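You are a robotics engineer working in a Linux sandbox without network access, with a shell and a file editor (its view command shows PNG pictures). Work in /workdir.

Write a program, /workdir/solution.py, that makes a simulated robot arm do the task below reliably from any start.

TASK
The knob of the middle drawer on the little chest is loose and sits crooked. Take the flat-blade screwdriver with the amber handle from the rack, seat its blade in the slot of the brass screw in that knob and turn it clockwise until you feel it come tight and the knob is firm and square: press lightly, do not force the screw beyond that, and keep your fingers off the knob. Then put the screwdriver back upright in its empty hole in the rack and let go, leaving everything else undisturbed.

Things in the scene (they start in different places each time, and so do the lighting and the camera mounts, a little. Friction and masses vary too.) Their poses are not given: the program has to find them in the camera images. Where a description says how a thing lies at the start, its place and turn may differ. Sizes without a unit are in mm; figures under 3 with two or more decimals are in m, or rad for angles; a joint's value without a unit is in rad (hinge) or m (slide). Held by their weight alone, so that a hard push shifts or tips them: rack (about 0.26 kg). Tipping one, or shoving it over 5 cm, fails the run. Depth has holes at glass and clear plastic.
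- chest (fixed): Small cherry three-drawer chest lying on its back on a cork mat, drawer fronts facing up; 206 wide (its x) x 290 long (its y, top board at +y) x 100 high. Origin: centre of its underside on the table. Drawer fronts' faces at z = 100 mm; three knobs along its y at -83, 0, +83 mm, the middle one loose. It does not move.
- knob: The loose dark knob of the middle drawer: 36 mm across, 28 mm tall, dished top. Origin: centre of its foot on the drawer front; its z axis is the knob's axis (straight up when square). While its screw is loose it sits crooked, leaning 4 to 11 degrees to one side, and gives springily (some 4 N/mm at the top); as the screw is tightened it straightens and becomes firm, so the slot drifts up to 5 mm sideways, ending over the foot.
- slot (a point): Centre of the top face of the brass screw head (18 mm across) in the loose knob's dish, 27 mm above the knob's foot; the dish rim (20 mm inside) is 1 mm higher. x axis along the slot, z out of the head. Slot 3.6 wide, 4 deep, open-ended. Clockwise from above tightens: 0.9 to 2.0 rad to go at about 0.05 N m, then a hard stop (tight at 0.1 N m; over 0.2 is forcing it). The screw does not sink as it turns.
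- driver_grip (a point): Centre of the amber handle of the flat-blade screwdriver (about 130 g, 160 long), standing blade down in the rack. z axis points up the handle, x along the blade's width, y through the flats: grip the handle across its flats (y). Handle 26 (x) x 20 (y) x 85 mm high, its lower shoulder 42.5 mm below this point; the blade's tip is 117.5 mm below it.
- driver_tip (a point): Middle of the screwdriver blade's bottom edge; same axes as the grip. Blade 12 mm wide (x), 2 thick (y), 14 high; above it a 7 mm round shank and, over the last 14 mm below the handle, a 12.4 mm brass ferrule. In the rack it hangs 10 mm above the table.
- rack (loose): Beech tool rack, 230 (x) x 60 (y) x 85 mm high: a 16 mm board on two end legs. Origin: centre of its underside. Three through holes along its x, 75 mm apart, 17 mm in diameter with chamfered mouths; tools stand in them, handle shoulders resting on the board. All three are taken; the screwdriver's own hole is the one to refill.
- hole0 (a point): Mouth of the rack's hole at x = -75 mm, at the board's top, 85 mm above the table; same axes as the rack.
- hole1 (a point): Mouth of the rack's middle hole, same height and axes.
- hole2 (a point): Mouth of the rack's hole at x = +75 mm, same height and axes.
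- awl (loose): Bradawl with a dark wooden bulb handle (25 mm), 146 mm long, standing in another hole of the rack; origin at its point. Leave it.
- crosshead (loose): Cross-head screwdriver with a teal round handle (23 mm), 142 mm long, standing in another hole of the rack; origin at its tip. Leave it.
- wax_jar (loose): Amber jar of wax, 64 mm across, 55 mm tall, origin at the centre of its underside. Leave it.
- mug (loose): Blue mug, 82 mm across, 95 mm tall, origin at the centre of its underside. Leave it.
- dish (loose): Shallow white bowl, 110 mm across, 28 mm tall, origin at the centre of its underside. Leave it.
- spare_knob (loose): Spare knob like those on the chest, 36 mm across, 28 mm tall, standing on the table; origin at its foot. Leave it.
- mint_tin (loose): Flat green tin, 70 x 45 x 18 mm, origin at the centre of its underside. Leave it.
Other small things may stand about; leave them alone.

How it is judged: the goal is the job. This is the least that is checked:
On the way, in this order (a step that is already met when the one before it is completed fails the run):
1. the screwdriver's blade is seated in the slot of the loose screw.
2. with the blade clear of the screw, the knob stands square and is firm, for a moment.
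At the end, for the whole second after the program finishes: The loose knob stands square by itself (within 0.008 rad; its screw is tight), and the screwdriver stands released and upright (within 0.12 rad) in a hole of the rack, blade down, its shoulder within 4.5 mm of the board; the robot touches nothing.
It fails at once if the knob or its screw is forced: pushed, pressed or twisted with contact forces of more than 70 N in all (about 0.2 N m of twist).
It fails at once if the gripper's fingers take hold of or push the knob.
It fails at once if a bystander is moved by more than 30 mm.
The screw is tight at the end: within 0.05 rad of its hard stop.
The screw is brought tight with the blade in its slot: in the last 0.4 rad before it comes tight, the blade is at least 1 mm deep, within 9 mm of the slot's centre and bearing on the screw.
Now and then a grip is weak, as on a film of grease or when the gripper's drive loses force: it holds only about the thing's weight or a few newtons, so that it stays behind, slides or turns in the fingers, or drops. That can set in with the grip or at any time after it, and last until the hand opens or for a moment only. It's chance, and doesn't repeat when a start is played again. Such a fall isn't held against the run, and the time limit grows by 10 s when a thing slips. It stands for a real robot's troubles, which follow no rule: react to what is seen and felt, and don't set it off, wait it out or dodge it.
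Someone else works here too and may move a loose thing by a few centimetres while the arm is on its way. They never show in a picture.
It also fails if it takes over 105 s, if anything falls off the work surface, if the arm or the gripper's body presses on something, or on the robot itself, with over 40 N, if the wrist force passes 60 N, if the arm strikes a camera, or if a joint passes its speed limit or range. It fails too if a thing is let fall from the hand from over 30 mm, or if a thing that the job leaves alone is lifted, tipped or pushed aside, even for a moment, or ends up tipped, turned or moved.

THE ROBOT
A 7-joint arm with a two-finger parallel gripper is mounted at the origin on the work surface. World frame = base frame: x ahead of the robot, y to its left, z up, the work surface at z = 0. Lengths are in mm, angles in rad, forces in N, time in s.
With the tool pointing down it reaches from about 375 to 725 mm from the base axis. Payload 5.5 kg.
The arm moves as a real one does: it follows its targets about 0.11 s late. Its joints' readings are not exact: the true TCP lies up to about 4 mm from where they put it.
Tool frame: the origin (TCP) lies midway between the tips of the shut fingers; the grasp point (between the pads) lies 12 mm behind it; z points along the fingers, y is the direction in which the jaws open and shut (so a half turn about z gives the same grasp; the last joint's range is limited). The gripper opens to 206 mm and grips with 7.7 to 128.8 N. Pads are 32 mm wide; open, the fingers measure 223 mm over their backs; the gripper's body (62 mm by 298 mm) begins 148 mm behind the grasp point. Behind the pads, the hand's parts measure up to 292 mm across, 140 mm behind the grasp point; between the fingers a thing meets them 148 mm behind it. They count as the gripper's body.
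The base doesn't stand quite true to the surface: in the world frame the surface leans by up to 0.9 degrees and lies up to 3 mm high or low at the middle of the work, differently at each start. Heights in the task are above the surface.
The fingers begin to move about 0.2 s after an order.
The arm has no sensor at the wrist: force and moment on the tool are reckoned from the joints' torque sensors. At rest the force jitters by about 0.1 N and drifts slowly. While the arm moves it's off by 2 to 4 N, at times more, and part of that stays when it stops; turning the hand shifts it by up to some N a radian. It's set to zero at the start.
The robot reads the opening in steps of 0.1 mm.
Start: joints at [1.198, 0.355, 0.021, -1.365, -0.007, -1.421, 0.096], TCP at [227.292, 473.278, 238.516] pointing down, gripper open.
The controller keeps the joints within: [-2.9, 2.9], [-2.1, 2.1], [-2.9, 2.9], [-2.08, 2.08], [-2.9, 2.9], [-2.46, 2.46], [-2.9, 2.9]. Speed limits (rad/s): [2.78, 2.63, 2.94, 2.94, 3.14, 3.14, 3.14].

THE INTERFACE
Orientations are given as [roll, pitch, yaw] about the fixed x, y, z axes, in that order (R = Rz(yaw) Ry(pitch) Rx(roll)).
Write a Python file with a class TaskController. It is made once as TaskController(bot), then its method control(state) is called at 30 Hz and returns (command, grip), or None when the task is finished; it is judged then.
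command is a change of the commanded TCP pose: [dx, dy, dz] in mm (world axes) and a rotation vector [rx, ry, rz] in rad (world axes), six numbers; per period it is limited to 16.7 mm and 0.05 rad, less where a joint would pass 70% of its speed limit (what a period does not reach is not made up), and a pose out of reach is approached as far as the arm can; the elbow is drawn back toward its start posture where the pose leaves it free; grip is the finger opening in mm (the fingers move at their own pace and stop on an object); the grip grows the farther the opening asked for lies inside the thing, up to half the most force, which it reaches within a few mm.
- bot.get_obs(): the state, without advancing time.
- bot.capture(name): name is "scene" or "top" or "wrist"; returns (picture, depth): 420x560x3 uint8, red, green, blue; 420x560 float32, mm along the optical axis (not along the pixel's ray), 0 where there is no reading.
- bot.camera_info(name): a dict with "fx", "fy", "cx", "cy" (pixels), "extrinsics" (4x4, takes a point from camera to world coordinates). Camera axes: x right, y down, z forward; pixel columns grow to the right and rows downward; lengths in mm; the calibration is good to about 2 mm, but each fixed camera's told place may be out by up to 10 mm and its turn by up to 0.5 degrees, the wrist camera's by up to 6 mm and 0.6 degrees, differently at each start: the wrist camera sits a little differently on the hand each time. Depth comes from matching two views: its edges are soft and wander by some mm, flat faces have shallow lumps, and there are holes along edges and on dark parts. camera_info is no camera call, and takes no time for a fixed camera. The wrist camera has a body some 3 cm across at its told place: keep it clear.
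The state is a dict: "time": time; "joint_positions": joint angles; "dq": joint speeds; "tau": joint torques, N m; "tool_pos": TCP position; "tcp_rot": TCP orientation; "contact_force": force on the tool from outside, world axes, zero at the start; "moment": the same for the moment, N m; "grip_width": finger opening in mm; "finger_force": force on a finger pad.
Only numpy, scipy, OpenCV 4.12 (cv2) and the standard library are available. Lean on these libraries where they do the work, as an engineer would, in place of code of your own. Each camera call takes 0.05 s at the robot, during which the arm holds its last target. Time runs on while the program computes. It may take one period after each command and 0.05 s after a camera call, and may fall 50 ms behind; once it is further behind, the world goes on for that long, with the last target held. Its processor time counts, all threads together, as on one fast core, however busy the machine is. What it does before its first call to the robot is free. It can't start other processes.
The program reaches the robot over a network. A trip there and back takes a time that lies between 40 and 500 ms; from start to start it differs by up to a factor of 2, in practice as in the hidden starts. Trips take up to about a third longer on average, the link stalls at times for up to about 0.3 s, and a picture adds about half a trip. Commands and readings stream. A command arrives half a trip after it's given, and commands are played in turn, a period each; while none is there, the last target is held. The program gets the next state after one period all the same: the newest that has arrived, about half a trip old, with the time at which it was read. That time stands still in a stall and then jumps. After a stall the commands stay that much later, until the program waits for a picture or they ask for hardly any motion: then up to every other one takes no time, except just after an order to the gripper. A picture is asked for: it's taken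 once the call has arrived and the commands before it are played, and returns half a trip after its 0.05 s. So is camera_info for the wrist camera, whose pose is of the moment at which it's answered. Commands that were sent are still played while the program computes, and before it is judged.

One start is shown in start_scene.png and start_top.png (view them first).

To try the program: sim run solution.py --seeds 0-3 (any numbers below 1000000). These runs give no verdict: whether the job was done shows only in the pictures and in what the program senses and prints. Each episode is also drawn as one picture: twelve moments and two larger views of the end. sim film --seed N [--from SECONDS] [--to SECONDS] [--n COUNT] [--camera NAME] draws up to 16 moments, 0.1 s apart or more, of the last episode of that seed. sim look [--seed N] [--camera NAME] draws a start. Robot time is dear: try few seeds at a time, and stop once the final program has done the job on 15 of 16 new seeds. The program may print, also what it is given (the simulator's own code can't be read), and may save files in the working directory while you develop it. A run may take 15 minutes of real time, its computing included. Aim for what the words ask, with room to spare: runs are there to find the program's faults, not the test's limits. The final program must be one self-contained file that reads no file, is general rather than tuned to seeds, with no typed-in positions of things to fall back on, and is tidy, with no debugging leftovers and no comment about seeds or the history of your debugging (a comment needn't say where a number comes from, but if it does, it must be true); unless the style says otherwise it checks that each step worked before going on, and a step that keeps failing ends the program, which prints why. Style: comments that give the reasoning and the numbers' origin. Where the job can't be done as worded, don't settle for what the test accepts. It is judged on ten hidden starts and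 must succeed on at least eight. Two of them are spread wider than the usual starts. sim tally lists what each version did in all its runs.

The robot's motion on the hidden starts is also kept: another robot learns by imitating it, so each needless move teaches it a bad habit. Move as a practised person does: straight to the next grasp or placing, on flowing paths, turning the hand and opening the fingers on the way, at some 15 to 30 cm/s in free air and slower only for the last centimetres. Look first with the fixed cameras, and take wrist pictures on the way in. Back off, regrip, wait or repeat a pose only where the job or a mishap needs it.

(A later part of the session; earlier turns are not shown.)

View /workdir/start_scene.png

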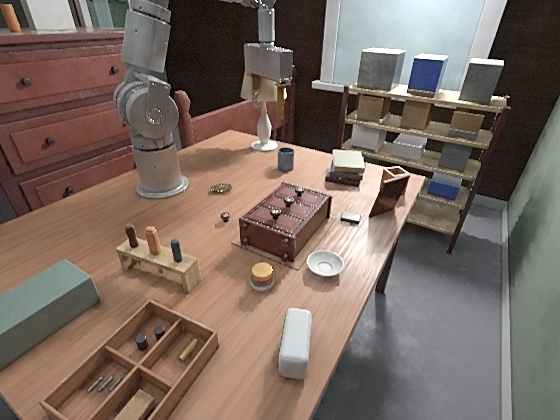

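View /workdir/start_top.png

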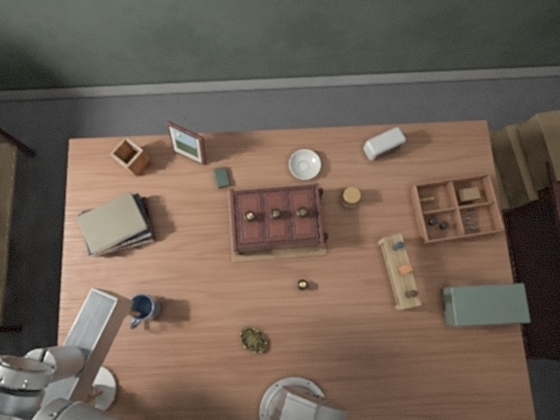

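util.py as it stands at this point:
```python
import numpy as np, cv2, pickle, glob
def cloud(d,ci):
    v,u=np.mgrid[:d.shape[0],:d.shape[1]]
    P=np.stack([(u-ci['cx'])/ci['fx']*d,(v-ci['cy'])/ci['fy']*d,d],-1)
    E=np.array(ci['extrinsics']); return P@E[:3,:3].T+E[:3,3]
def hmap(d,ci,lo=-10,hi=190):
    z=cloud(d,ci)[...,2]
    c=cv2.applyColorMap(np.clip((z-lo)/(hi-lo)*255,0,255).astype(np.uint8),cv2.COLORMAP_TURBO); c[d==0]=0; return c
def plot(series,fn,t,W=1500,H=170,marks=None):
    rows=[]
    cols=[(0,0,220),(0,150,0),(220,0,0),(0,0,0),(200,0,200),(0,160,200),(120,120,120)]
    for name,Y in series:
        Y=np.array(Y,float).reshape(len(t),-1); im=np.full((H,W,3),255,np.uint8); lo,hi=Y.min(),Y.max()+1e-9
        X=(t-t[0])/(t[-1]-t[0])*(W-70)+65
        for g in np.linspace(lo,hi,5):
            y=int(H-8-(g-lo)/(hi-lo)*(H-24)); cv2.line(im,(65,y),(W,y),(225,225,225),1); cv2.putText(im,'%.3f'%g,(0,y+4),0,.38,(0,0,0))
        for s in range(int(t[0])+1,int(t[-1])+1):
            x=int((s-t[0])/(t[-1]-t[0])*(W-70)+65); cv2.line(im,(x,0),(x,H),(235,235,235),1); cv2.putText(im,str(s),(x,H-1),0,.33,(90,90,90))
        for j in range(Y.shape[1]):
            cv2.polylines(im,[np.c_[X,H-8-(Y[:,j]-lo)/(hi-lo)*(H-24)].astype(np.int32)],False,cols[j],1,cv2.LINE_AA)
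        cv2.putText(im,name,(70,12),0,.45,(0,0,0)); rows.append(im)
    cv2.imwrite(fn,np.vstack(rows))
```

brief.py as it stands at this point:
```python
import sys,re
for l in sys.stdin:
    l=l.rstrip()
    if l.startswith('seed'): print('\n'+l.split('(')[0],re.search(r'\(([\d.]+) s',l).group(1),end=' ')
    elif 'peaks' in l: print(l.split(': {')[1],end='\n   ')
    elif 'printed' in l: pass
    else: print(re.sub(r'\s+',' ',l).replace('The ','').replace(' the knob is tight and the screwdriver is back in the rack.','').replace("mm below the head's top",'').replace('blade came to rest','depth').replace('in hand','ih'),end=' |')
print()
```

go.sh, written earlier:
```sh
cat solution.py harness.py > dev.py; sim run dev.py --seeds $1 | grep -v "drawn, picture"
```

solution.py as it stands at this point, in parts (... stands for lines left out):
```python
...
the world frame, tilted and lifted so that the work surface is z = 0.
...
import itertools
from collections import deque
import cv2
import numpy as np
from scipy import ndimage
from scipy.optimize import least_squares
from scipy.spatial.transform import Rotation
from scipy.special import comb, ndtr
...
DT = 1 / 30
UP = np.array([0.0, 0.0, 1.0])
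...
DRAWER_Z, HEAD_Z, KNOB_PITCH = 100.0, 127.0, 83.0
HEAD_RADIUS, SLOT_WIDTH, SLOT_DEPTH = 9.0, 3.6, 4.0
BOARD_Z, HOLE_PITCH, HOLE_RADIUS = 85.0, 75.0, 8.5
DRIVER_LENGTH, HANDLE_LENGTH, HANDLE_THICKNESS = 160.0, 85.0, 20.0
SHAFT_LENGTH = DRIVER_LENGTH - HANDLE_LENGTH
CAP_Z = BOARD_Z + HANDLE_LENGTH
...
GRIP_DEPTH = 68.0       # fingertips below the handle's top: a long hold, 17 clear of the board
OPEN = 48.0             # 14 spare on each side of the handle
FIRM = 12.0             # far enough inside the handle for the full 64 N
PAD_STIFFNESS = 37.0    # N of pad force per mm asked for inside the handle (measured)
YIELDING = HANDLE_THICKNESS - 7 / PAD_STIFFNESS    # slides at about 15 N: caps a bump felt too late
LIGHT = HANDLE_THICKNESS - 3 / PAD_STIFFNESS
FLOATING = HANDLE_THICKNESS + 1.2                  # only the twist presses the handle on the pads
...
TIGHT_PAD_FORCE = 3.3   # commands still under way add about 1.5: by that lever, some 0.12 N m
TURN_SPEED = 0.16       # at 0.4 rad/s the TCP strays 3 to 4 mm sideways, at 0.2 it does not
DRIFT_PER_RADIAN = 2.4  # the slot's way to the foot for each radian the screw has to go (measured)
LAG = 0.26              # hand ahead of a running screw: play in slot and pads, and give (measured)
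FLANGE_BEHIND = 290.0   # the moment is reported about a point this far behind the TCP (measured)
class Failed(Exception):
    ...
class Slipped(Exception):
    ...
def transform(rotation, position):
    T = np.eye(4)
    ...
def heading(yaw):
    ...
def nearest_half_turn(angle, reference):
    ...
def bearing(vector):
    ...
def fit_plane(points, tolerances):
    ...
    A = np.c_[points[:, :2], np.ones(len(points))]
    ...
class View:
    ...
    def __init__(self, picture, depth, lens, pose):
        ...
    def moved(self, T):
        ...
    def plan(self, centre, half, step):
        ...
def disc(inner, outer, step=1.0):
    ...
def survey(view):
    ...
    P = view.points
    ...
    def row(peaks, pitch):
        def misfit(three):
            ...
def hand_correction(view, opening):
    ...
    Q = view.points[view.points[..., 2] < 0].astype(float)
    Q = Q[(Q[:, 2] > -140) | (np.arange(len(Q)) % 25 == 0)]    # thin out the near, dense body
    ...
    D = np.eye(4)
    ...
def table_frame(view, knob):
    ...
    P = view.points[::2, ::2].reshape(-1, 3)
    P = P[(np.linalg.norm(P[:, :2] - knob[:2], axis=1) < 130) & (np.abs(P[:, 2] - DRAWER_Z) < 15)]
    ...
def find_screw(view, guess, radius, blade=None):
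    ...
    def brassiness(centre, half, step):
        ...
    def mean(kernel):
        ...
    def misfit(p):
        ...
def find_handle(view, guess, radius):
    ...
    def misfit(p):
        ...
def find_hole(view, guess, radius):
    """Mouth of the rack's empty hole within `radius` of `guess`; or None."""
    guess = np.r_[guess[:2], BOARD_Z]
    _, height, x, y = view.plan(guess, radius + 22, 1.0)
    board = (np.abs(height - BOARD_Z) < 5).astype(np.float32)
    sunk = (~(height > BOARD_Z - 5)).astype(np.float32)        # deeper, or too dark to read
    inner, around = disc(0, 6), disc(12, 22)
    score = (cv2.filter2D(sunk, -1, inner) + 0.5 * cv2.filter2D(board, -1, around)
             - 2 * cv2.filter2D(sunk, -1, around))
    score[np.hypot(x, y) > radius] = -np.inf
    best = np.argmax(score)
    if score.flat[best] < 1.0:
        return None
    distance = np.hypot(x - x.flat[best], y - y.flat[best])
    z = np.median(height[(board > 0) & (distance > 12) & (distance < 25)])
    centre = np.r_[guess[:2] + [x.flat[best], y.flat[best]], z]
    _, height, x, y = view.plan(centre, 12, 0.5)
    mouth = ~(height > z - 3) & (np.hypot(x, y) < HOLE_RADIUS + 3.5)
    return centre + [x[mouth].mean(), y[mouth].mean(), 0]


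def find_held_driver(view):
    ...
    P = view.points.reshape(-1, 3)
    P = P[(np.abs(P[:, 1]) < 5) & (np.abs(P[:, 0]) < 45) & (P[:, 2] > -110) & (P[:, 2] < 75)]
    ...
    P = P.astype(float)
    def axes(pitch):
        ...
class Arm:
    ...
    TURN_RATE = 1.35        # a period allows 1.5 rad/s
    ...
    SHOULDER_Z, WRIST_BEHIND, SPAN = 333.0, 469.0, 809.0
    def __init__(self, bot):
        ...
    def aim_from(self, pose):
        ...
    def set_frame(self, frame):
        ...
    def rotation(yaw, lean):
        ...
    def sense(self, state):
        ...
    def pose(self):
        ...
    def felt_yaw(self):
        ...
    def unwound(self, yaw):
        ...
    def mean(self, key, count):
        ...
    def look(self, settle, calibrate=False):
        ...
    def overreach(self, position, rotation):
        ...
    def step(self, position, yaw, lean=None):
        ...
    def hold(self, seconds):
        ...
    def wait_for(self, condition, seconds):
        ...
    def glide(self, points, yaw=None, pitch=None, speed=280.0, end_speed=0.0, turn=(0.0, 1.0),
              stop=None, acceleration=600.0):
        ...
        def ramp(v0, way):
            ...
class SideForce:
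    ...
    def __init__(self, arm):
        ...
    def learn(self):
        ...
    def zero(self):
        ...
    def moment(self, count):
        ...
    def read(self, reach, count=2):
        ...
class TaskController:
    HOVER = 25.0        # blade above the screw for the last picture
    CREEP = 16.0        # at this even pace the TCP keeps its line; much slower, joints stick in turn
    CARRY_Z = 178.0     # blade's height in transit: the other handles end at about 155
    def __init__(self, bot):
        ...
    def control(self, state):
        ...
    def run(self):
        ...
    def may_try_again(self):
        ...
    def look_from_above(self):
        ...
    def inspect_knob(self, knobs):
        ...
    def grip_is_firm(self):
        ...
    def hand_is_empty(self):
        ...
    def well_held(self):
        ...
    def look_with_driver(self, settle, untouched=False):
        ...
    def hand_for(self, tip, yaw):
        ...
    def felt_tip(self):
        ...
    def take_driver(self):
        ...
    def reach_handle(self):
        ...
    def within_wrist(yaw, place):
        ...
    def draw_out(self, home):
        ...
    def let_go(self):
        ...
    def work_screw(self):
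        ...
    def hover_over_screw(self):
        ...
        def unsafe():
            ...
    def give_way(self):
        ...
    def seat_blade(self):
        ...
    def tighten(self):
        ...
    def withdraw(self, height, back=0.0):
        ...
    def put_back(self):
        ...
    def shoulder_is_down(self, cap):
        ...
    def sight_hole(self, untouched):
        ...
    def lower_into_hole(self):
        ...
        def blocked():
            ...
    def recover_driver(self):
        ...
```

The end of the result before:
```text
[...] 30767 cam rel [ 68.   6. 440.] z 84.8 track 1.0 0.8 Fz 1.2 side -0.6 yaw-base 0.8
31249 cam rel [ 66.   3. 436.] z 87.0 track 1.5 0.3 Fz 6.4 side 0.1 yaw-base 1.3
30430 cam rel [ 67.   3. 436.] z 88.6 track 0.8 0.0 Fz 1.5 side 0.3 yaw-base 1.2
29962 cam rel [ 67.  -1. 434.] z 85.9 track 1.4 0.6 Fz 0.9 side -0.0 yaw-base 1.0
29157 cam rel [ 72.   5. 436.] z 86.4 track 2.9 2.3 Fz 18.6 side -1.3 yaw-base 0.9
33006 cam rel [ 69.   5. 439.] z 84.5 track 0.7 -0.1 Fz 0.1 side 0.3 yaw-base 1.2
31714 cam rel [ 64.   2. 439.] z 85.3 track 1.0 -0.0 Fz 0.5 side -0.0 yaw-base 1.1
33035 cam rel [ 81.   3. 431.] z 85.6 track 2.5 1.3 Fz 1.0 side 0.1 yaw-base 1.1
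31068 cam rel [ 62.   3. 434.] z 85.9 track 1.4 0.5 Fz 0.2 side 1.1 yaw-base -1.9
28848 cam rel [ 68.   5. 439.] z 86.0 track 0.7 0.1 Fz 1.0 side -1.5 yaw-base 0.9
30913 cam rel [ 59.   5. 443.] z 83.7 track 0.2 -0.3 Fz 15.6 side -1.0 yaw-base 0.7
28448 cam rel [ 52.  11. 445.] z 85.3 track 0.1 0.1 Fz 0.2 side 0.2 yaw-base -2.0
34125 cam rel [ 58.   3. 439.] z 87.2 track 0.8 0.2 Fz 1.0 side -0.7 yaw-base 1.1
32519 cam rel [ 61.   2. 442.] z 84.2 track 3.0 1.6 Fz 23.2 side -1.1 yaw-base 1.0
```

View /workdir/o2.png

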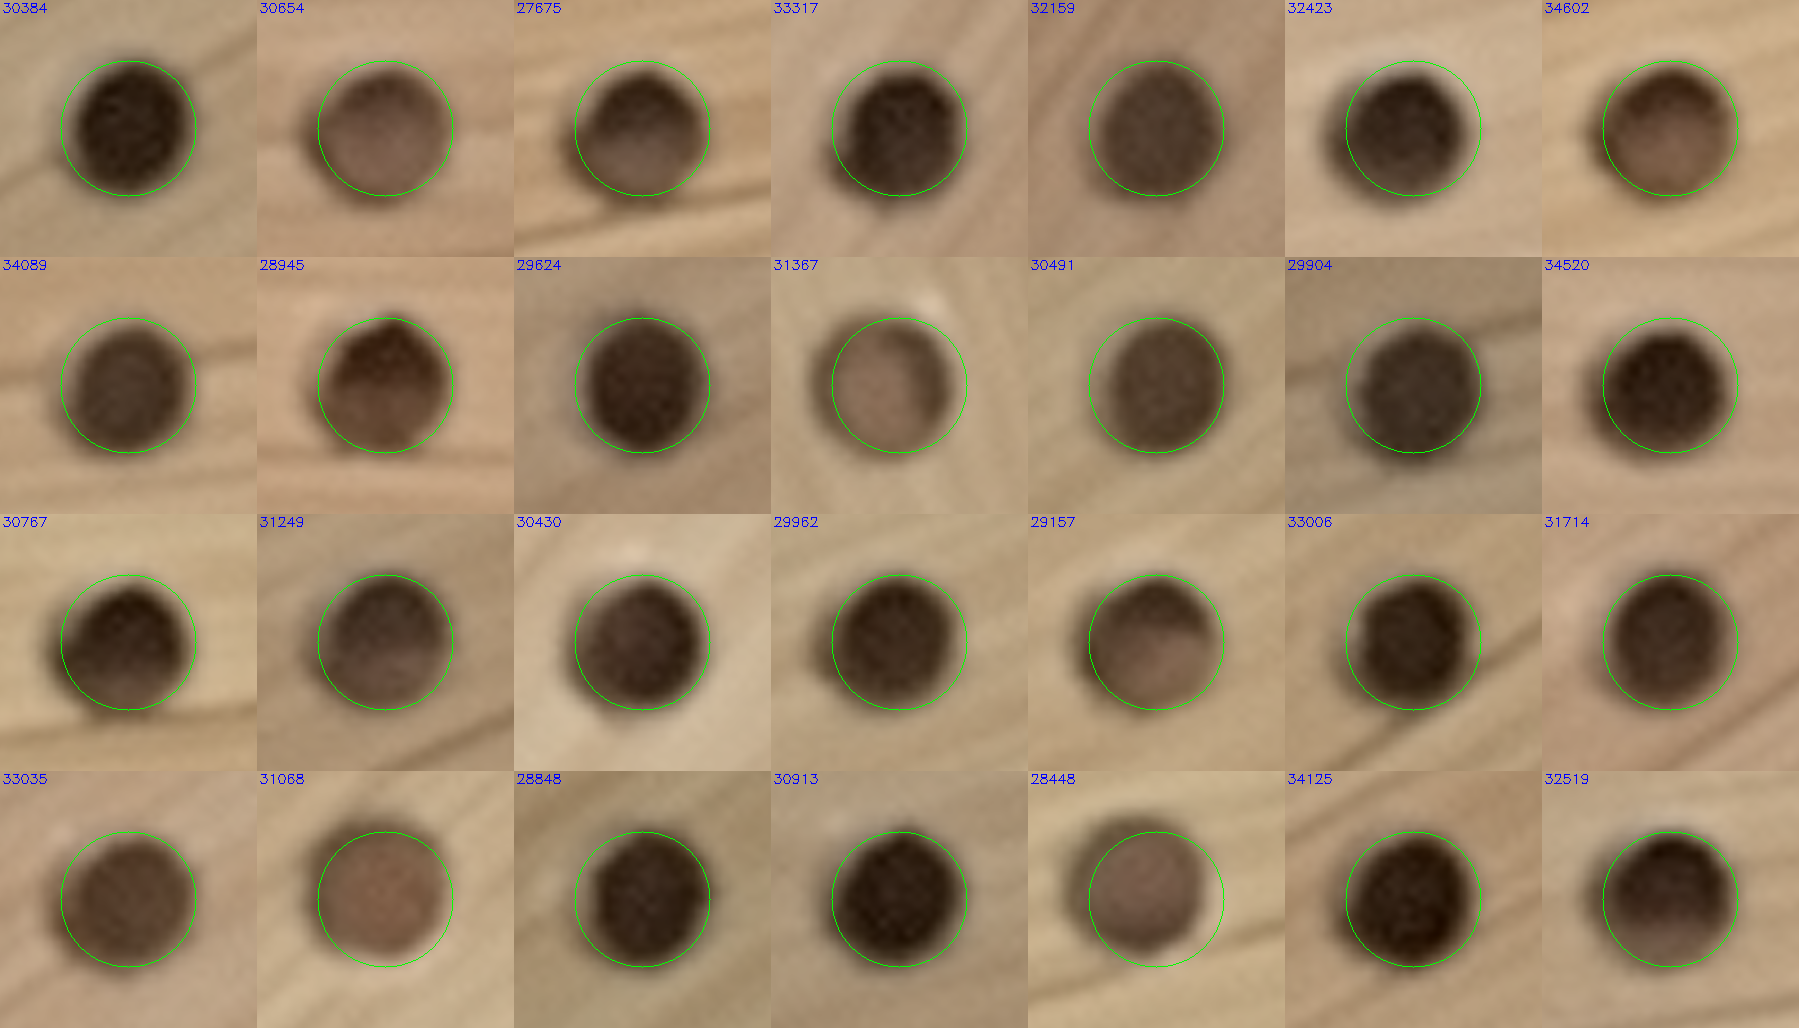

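```bash
cd /workdir && cat > tr.py <<'E'
from util import *
import sys
cols=[]
for i in sys.argv[1:]:
    log,pics=pickle.load(open('data/r_%s.pkl'%i,'rb'))
    t0=[l for l in log if l[3]=='lower_into_hole'][0][0]['time']
    log=[l for l in log if t0-2<=l[0]['time']<=t0+3]
    g=lambda k:np.array([l[0][k] for l in log]); t=g('time'); yaw=log[-1][2]
    Rm=np.array([[np.cos(yaw),np.sin(yaw)],[-np.sin(yaw),np.cos(yaw)]])
    c=np.array([l[1] for l in log]); ref=c[-1,:2]
    xy=((g('tool_pos')[:,:2]-ref)@Rm.T).clip(-14,5); cx=((c[:,:2]-ref)@Rm.T).clip(-14,5)
    dq=g('dq'); rot=g('tcp_rot'); 
    plot([(i+' xy',np.c_[xy,cx]),('z',np.c_[g('tool_pos')[:,2],c[:,2]]),('dq 1,3,5,7',dq[:,[0,2,4,6]].clip(-.08,.08)),('dq 2,4,6',dq[:,[1,3,5]].clip(-.2,.2)),('Fz',g('contact_force')[:,2])],'tmp.png',t,W=1900//len(sys.argv[1:]),H=220)
    cols.append(cv2.imread('tmp.png'))
cv2.imwrite('o.png',np.hstack(cols))
E
python3 tr.py 32519 29157 33035 33317 30913
```

View /workdir/o.png

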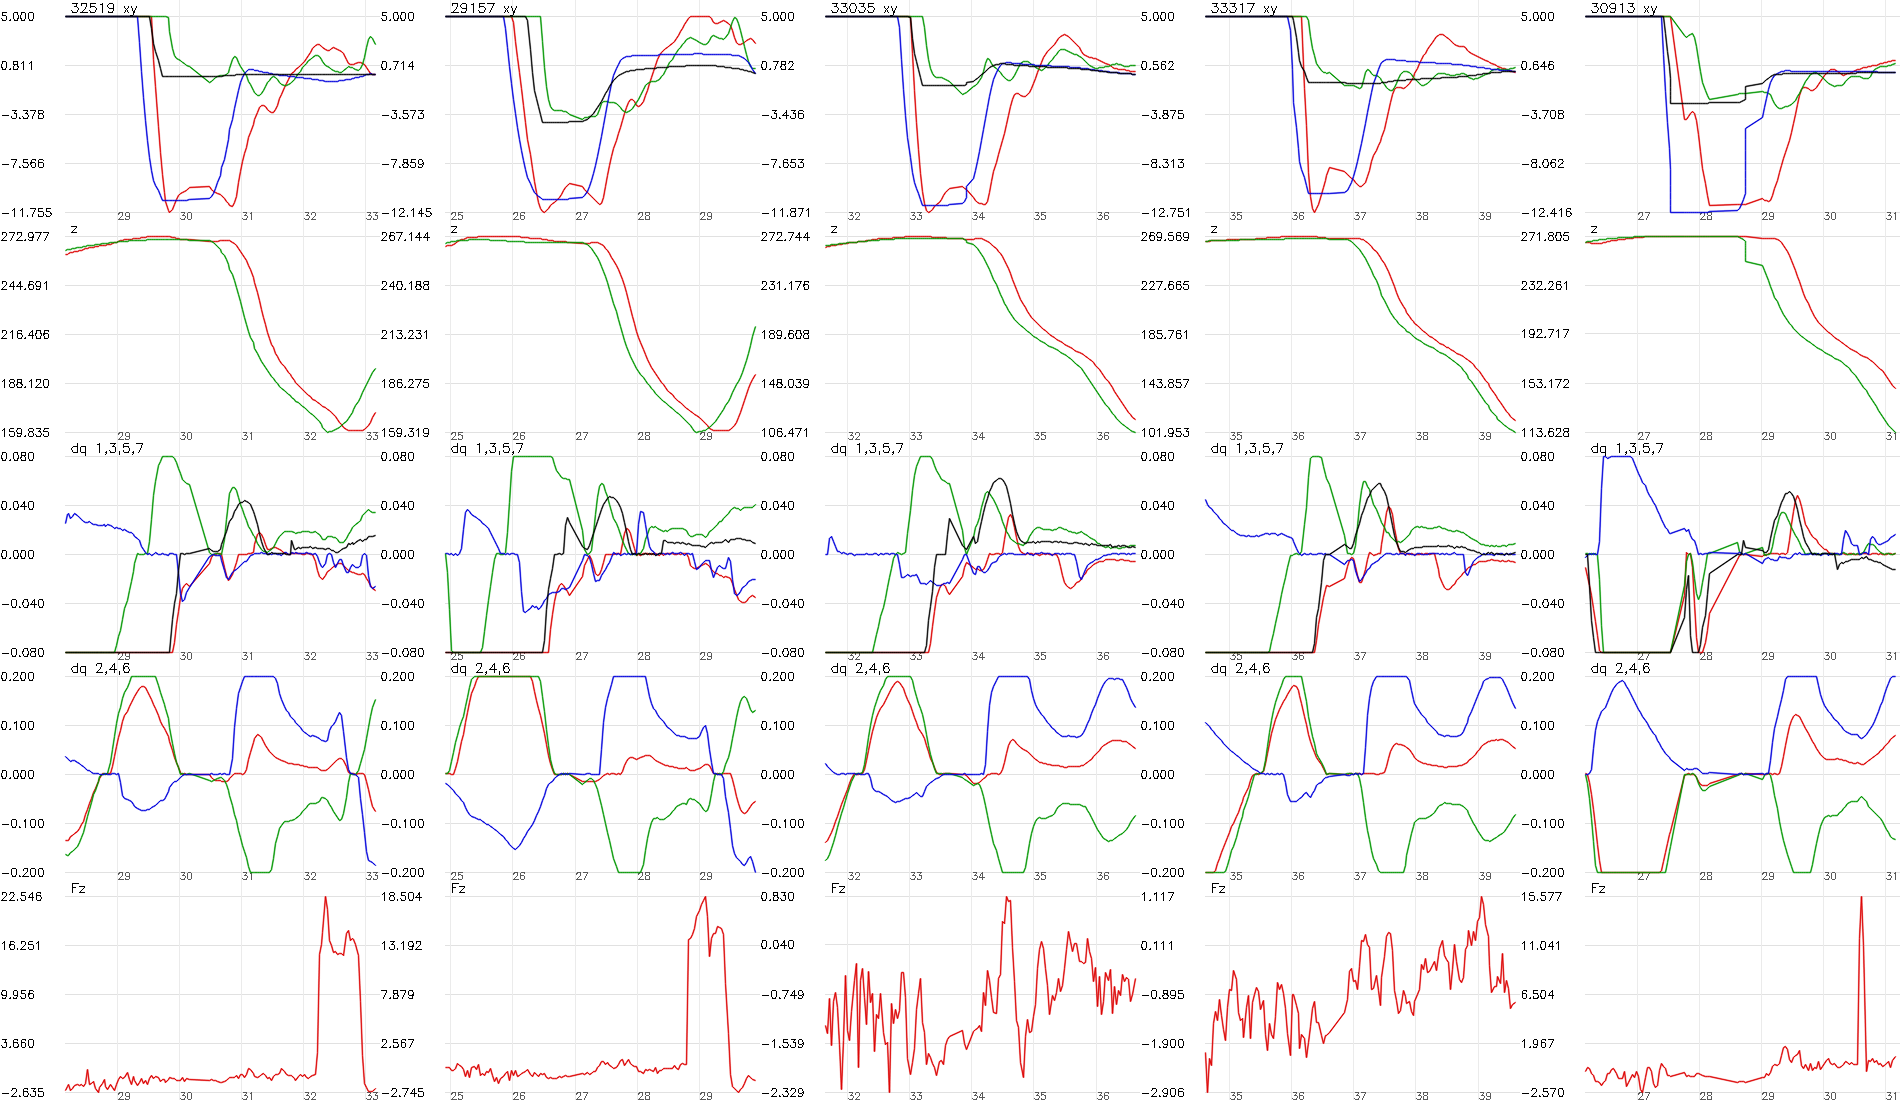

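```bash
cd /workdir && cat > h2.py <<'E'
import pickle,numpy as np,cv2
import solution as S
tiles=[]
for f,pic,dep,lens,Tw,Th,ho,yaw in pickle.load(open('holes.pkl','rb')):
    v=S.View(pic,dep,lens,Tw); R=S.transform(S.Rotation.from_euler('z',-yaw),[0,0,0]); v2=v.moved(R); c=(R@np.r_[ho,1])[:3]
    tip=(R@Tw@np.linalg.inv(Th)@np.r_[S.find_held_driver(S.View(pic,dep,lens,Th))[0],1])[:3]
    col,hh,x,y=v2.plan(c,45,0.5)
    bad=~(np.abs(hh-c[2])<4)&(np.abs(y)<10)&(x<-13)
    print(f[7:12],'tip %.1f'%(tip-c)[0],'first bad rel tip %.1f'%(x[bad].max()-(tip-c)[0] if bad.any() else -99))
    t=cv2.applyColorMap(np.clip((np.nan_to_num(hh)-c[2]+20)*6,0,255).astype(np.uint8),cv2.COLORMAP_TURBO); t[np.isnan(hh)]=255
    cv2.circle(t,(int(90+2*(tip-c)[0]),90),17,(0,0,0),1)
    tiles.append(t)
cv2.imwrite('o2.png',np.vstack([np.hstack(tiles[i:i+7]) for i in range(0,len(tiles),7)]))
E
python3 h2.py; sh go.sh 43-43 | python3 brief.py
```

View /workdir/o2.png

```text
30384 tip -10.9 first bad rel tip -9.6
30654 tip -11.8 first bad rel tip -2.2
27675 tip -15.1 first bad rel tip -1.9
33317 tip -12.0 first bad rel tip -12.5
32159 tip -11.9 first bad rel tip -11.1
32423 tip -17.3 first bad rel tip -0.2
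34602 tip -15.4 first bad rel tip -0.6
34089 tip -10.9 first bad rel tip -8.6
28945 tip -12.8 first bad rel tip -3.7
29624 tip -10.9 first bad rel tip -7.1
31367 tip -13.7 first bad rel tip -8.3
30491 tip -13.4 first bad rel tip -14.1
29904 tip -12.6 first bad rel tip -10.4
34520 tip -13.8 first bad rel tip -9.2
30767 tip -14.2 first bad rel tip -2.8
31249 tip -11.7 first bad rel tip -8.8
30430 tip -12.8 first bad rel tip -2.2
29962 tip -11.8 first bad rel tip -1.7
29157 tip -12.9 first bad rel tip -7.1
33006 tip -15.7 first bad rel tip -12.8
31714 tip -9.0 first bad rel tip -10.5
33035 tip -16.4 first bad rel tip -16.6
31068 tip -15.6 first bad rel tip -11.4
28848 tip -11.6 first bad rel tip -7.4
30913 tip -10.3 first bad rel tip -8.2
28448 tip -21.0 first bad rel tip -10.0
34125 tip -10.3 first bad rel tip -5.2
32519 tip -11.6 first bad rel tip -7.9

seed 43: ran  37.81 'wrist_N': 16.54, 'joint_speed': 0.34}
    knob leans by 3.1 mm: about 1.29 rad to go. | depth 3.3 . | hand turned 1.80 rad and the screw 1.35. | Done: | id 32049 |1 run |
```

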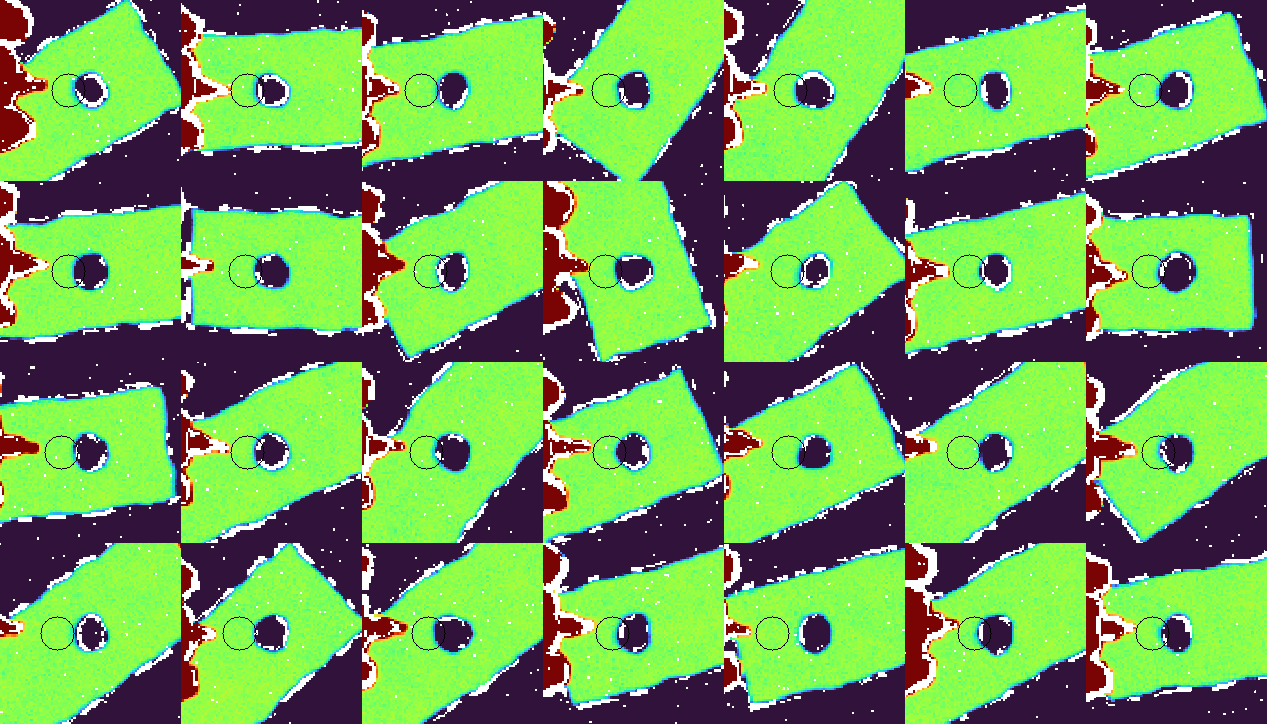

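```bash
cd /workdir && cp solution.py v_b.py && python3 - <<'E'
s=open('solution.py').read()
def r(a,b):
    global s
    assert s.count(a)==1,(s.count(a),a)
    s=s.replace(a,b)
r('''    _, height, x, y = view.plan(centre, 12, 0.5)
    mouth = ~(height > z - 3) & (np.hypot(x, y) < HOLE_RADIUS + 3.5)
    return centre + [x[mouth].mean(), y[mouth].mean(), 0]
''','''
    # In depth the mouth's outline wanders by a millimetre. In the picture it is a sharp, dark disc,
    # unevenly lit inside.
    colour, height, x, y = view.plan(centre, 13, 0.6)
    near = np.hypot(x, y) < 13
    seen = near & ~ndimage.binary_dilation(height > z + 8, iterations=3)
    if seen.sum() < 0.85 * near.sum():
        return None
    grey, x, y = colour.sum(2)[seen], x[seen], y[seen]

    def misfit(p):
        dx, dy = x - p[0], y - p[1]
        mouth = ndtr((p[2] - np.hypot(dx, dy)) / 1.0)
        A = np.c_[np.ones_like(x), mouth, mouth * dx, mouth * dy]
        return A @ np.linalg.solve(A.T @ A, A.T @ grey) - grey

    p = least_squares(misfit, [0, 0, HOLE_RADIUS], max_nfev=10).x
    return centre + [p[0], p[1], 0] if abs(p[2] - HOLE_RADIUS) < 2 else None
''')
open('solution.py','w').write(s)
E
cat > h3.py <<'E'
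import pickle,numpy as np,cv2,time
import solution as S
tiles=[];D=[]
ls=S.least_squares
def spy(*a,**k):
    global P
    r=ls(*a,**k); P=r.x; return r
S.least_squares=spy
for f,pic,dep,lens,Tw,Th,ho,yaw in pickle.load(open('holes.pkl','rb')):
    v=S.View(pic,dep,lens,Tw); R=S.transform(S.Rotation.from_euler('z',-yaw),[0,0,0]); v2=v.moved(R); c0=(R@np.r_[ho,1])[:3]
    t0=time.time(); c=S.find_hole(v2,c0+[3,2,0],70); dt=time.time()-t0
    print(f[7:12],(c-c0).round(1),P[2].round(2),'%.3f'%dt); D.append(c-c0)
    col,hh,x,y=v2.plan(c,16,0.125)
    t=np.clip(col,0,255).astype(np.uint8)[...,::-1].copy()
    cv2.circle(t,(128,128),68,(0,255,0),1); tiles.append(t)
print(np.mean(D,0),np.std(D,0))
cv2.imwrite('o2.png',np.vstack([np.hstack(tiles[i:i+7]) for i in range(0,len(tiles),7)]))
E
python3 h3.py
```

View /workdir/o2.png

```text
30384 [0.4 0.3 0. ] 7.88 0.032
30654 [-0.7  1.9 -0. ] 9.18 0.036
27675 [-0.5  2.4 -0. ] 8.97 0.028
33317 [ 0.1  1.7 -0. ] 8.32 0.031
32159 [-0.1  0.8 -0. ] 8.42 0.030
32423 [-1.8  1.6 -0. ] 8.41 0.031
34602 [-0.6  1.6  0. ] 9.08 0.019
34089 [-0.4  0.9  0. ] 8.02 0.024
28945 [-0.3  0.9  0. ] 8.46 0.030
29624 [ 0.4  0.2 -0. ] 8.03 0.035
31367 [-2.6  0.6  0. ] 9.47 0.036
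30491 [ 0.3  0.1 -0. ] 8.54 0.038
29904 [ 0.4  1.5 -0. ] 8.23 0.038
34520 [-1.4  1.7 -0. ] 8.32 0.033
30767 [-0.9  2.   0. ] 8.63 0.033
31249 [-0.1  0.7 -0. ] 8.71 0.033
30430 [-1.1  0.5 -0. ] 8.53 0.033
29962 [-1.3  0.4 -0. ] 8.3 0.033
29157 [-0.8  1.4  0. ] 9.18 0.033
33006 [-0.4  0.6 -0. ] 7.91 0.034
31714 [-0.2  0.  -0. ] 7.99 0.042
33035 [-0.6  0.9  0. ] 8.64 0.028
31068 [-1.5 -1.7  0. ] 9.35 0.033
28848 [ 0.5 -0.   0. ] 8.11 0.034
30913 [-0.6  0.1  0. ] 8.14 0.032
28448 [-2.8 -1.8 -0. ] 9.06 0.030
34125 [-1.1  0.3  0. ] 8.24 0.041
32519 [-0.9  0.9 -0. ] 8.82 0.034
[-0.65695503  0.73411979 -0.00123433] [0.84030149 0.94850162 0.02296315]
```

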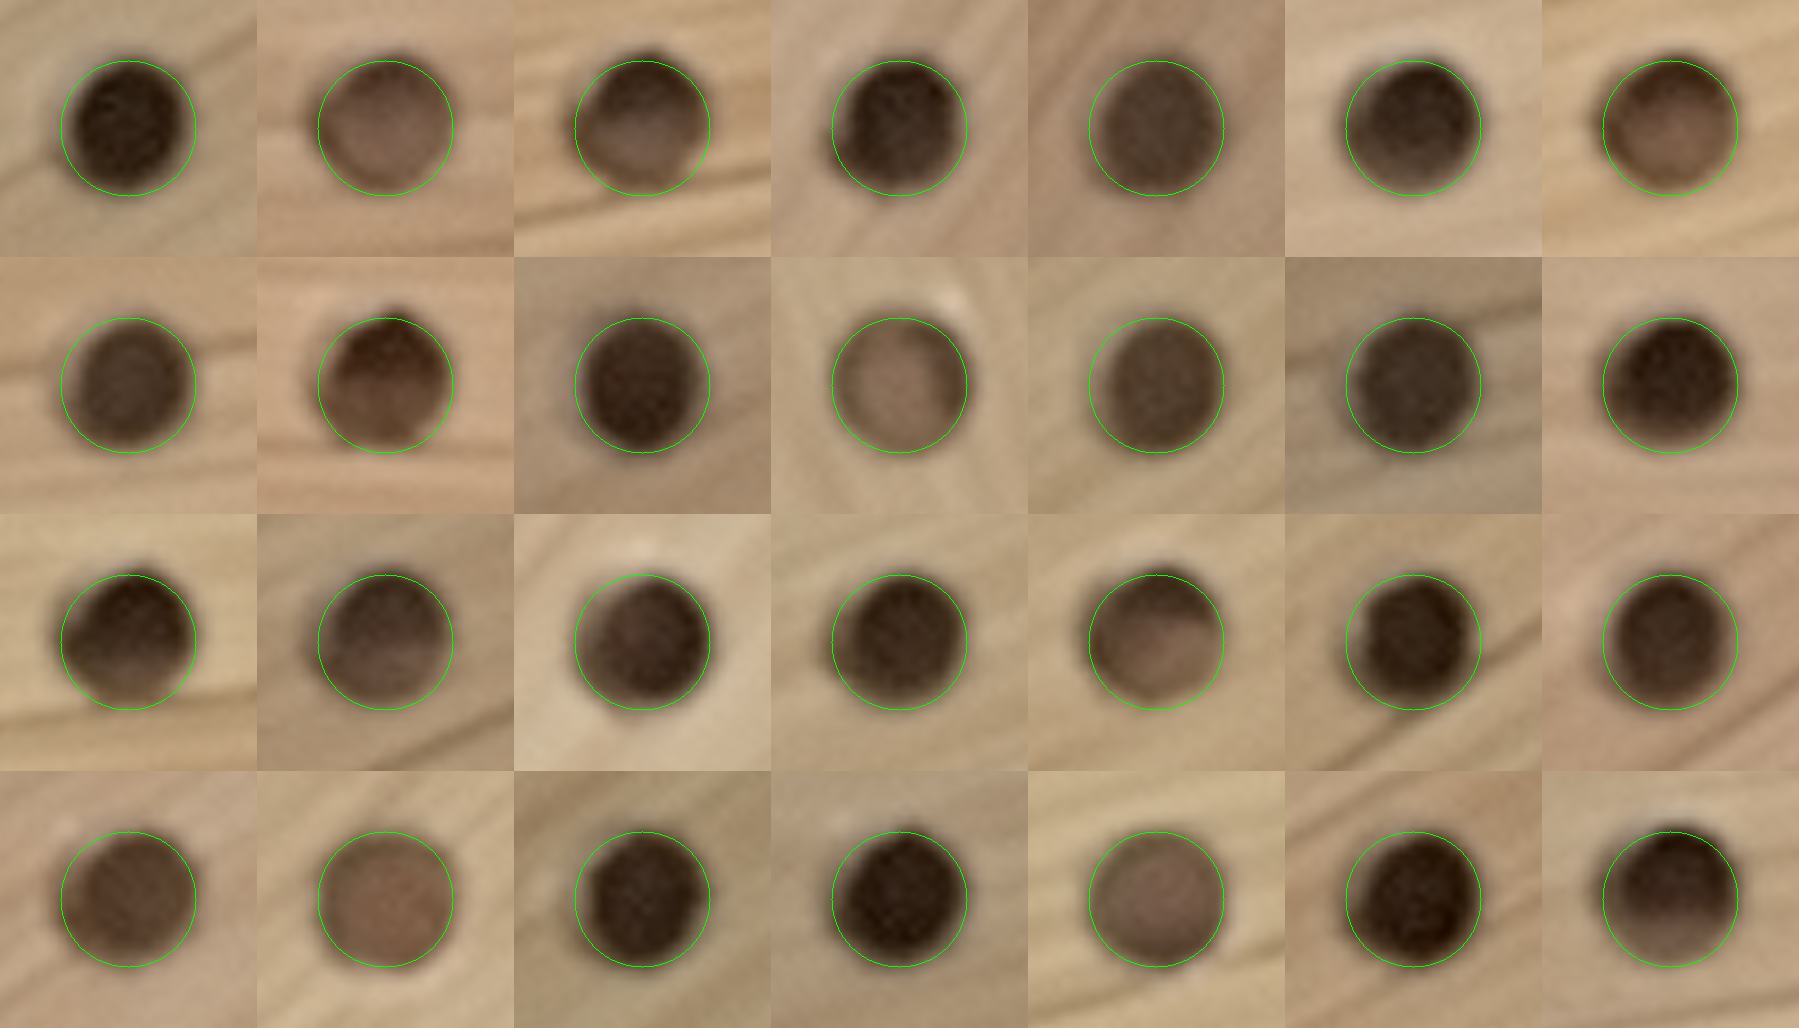

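```bash
cd /workdir && cat > h4.py <<'E'
import pickle,numpy as np,glob,os
import solution as S
fs=sorted(glob.glob('data/r_*.pkl'),key=os.path.getmtime)[-29:]
R=[]
for f in fs:
    log,pics=pickle.load(open(f,'rb'))
    ps=[p for p in pics if p[0]=='look_with_driver']
    if not ps: continue
    nm,pic,dep,lens,st,Tw,Th=ps[0]
    fd=S.find_held_driver(S.View(pic,dep,lens,Th)); R.append(np.r_[fd[0],fd[1]]); print(f[7:12],R[-1].round(3))
print(np.median(R,0),np.std(R,0))
E
python3 h4.py
```

```text
30384 [-3.5580e+00  0.0000e+00  9.1633e+01 -2.0000e-02]
30654 [-2.3940e+00  0.0000e+00  9.1553e+01 -1.0000e-02]
27675 [-3.1600e+00  0.0000e+00  9.1505e+01 -2.4000e-02]
33317 [-1.2820e+00  0.0000e+00  9.1527e+01 -1.7000e-02]
32159 [-1.3520e+00  0.0000e+00  9.0916e+01 -1.6000e-02]
32423 [-1.8580e+00  0.0000e+00  9.2171e+01 -1.6000e-02]
34602 [ 3.2500e-01  0.0000e+00  9.0593e+01 -5.0000e-03]
34089 [-9.200e-01  0.000e+00  9.233e+01 -1.400e-02]
28945 [ 0.108  0.    91.331 -0.   ]
29624 [-7.7200e-01  0.0000e+00  9.1498e+01 -1.4000e-02]
31367 [-1.6010e+00  0.0000e+00  9.0232e+01 -1.1000e-02]
30491 [-8.5000e-01  0.0000e+00  9.1864e+01 -1.3000e-02]
29904 [9.5100e-01 0.0000e+00 9.1763e+01 1.0000e-03]
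34520 [-8.9100e-01  0.0000e+00  9.1977e+01 -3.0000e-03]
30767 [2.9900e-01 0.0000e+00 9.1621e+01 3.0000e-03]
31249 [5.0600e-01 0.0000e+00 9.0773e+01 1.0000e-03]
30430 [1.0360e+00 0.0000e+00 9.1863e+01 4.0000e-03]
29962 [-1.3840e+00  0.0000e+00  8.8294e+01  1.0000e-02]
29157 [-1.6900e-01  0.0000e+00  9.1305e+01 -2.0000e-03]
33006 [ 9.970e-01  0.000e+00  9.157e+01 -3.000e-03]
31714 [-6.810e-01  0.000e+00  9.191e+01 -1.000e-02]
33035 [-8.82e-01  0.00e+00  8.83e+01  3.00e-03]
31068 [4.0000e-02 0.0000e+00 8.9529e+01 2.0000e-03]
28848 [-8.6300e-01  0.0000e+00  9.1612e+01 -1.2000e-02]
30913 [-1.8010e+00  0.0000e+00  9.1594e+01 -8.0000e-03]
28448 [-1.705  0.    94.871 -0.   ]
34125 [-1.2450e+00  0.0000e+00  9.1374e+01 -9.0000e-03]
32519 [-1.1950e+00  0.0000e+00  9.1211e+01 -1.1000e-02]
32049 [2.4060e+00 0.0000e+00 9.1423e+01 1.4000e-02]
[-8.82003505e-01  0.00000000e+00  9.15274022e+01 -7.50996032e-03] [1.26725942 0.         1.17699514 0.00894284]
```

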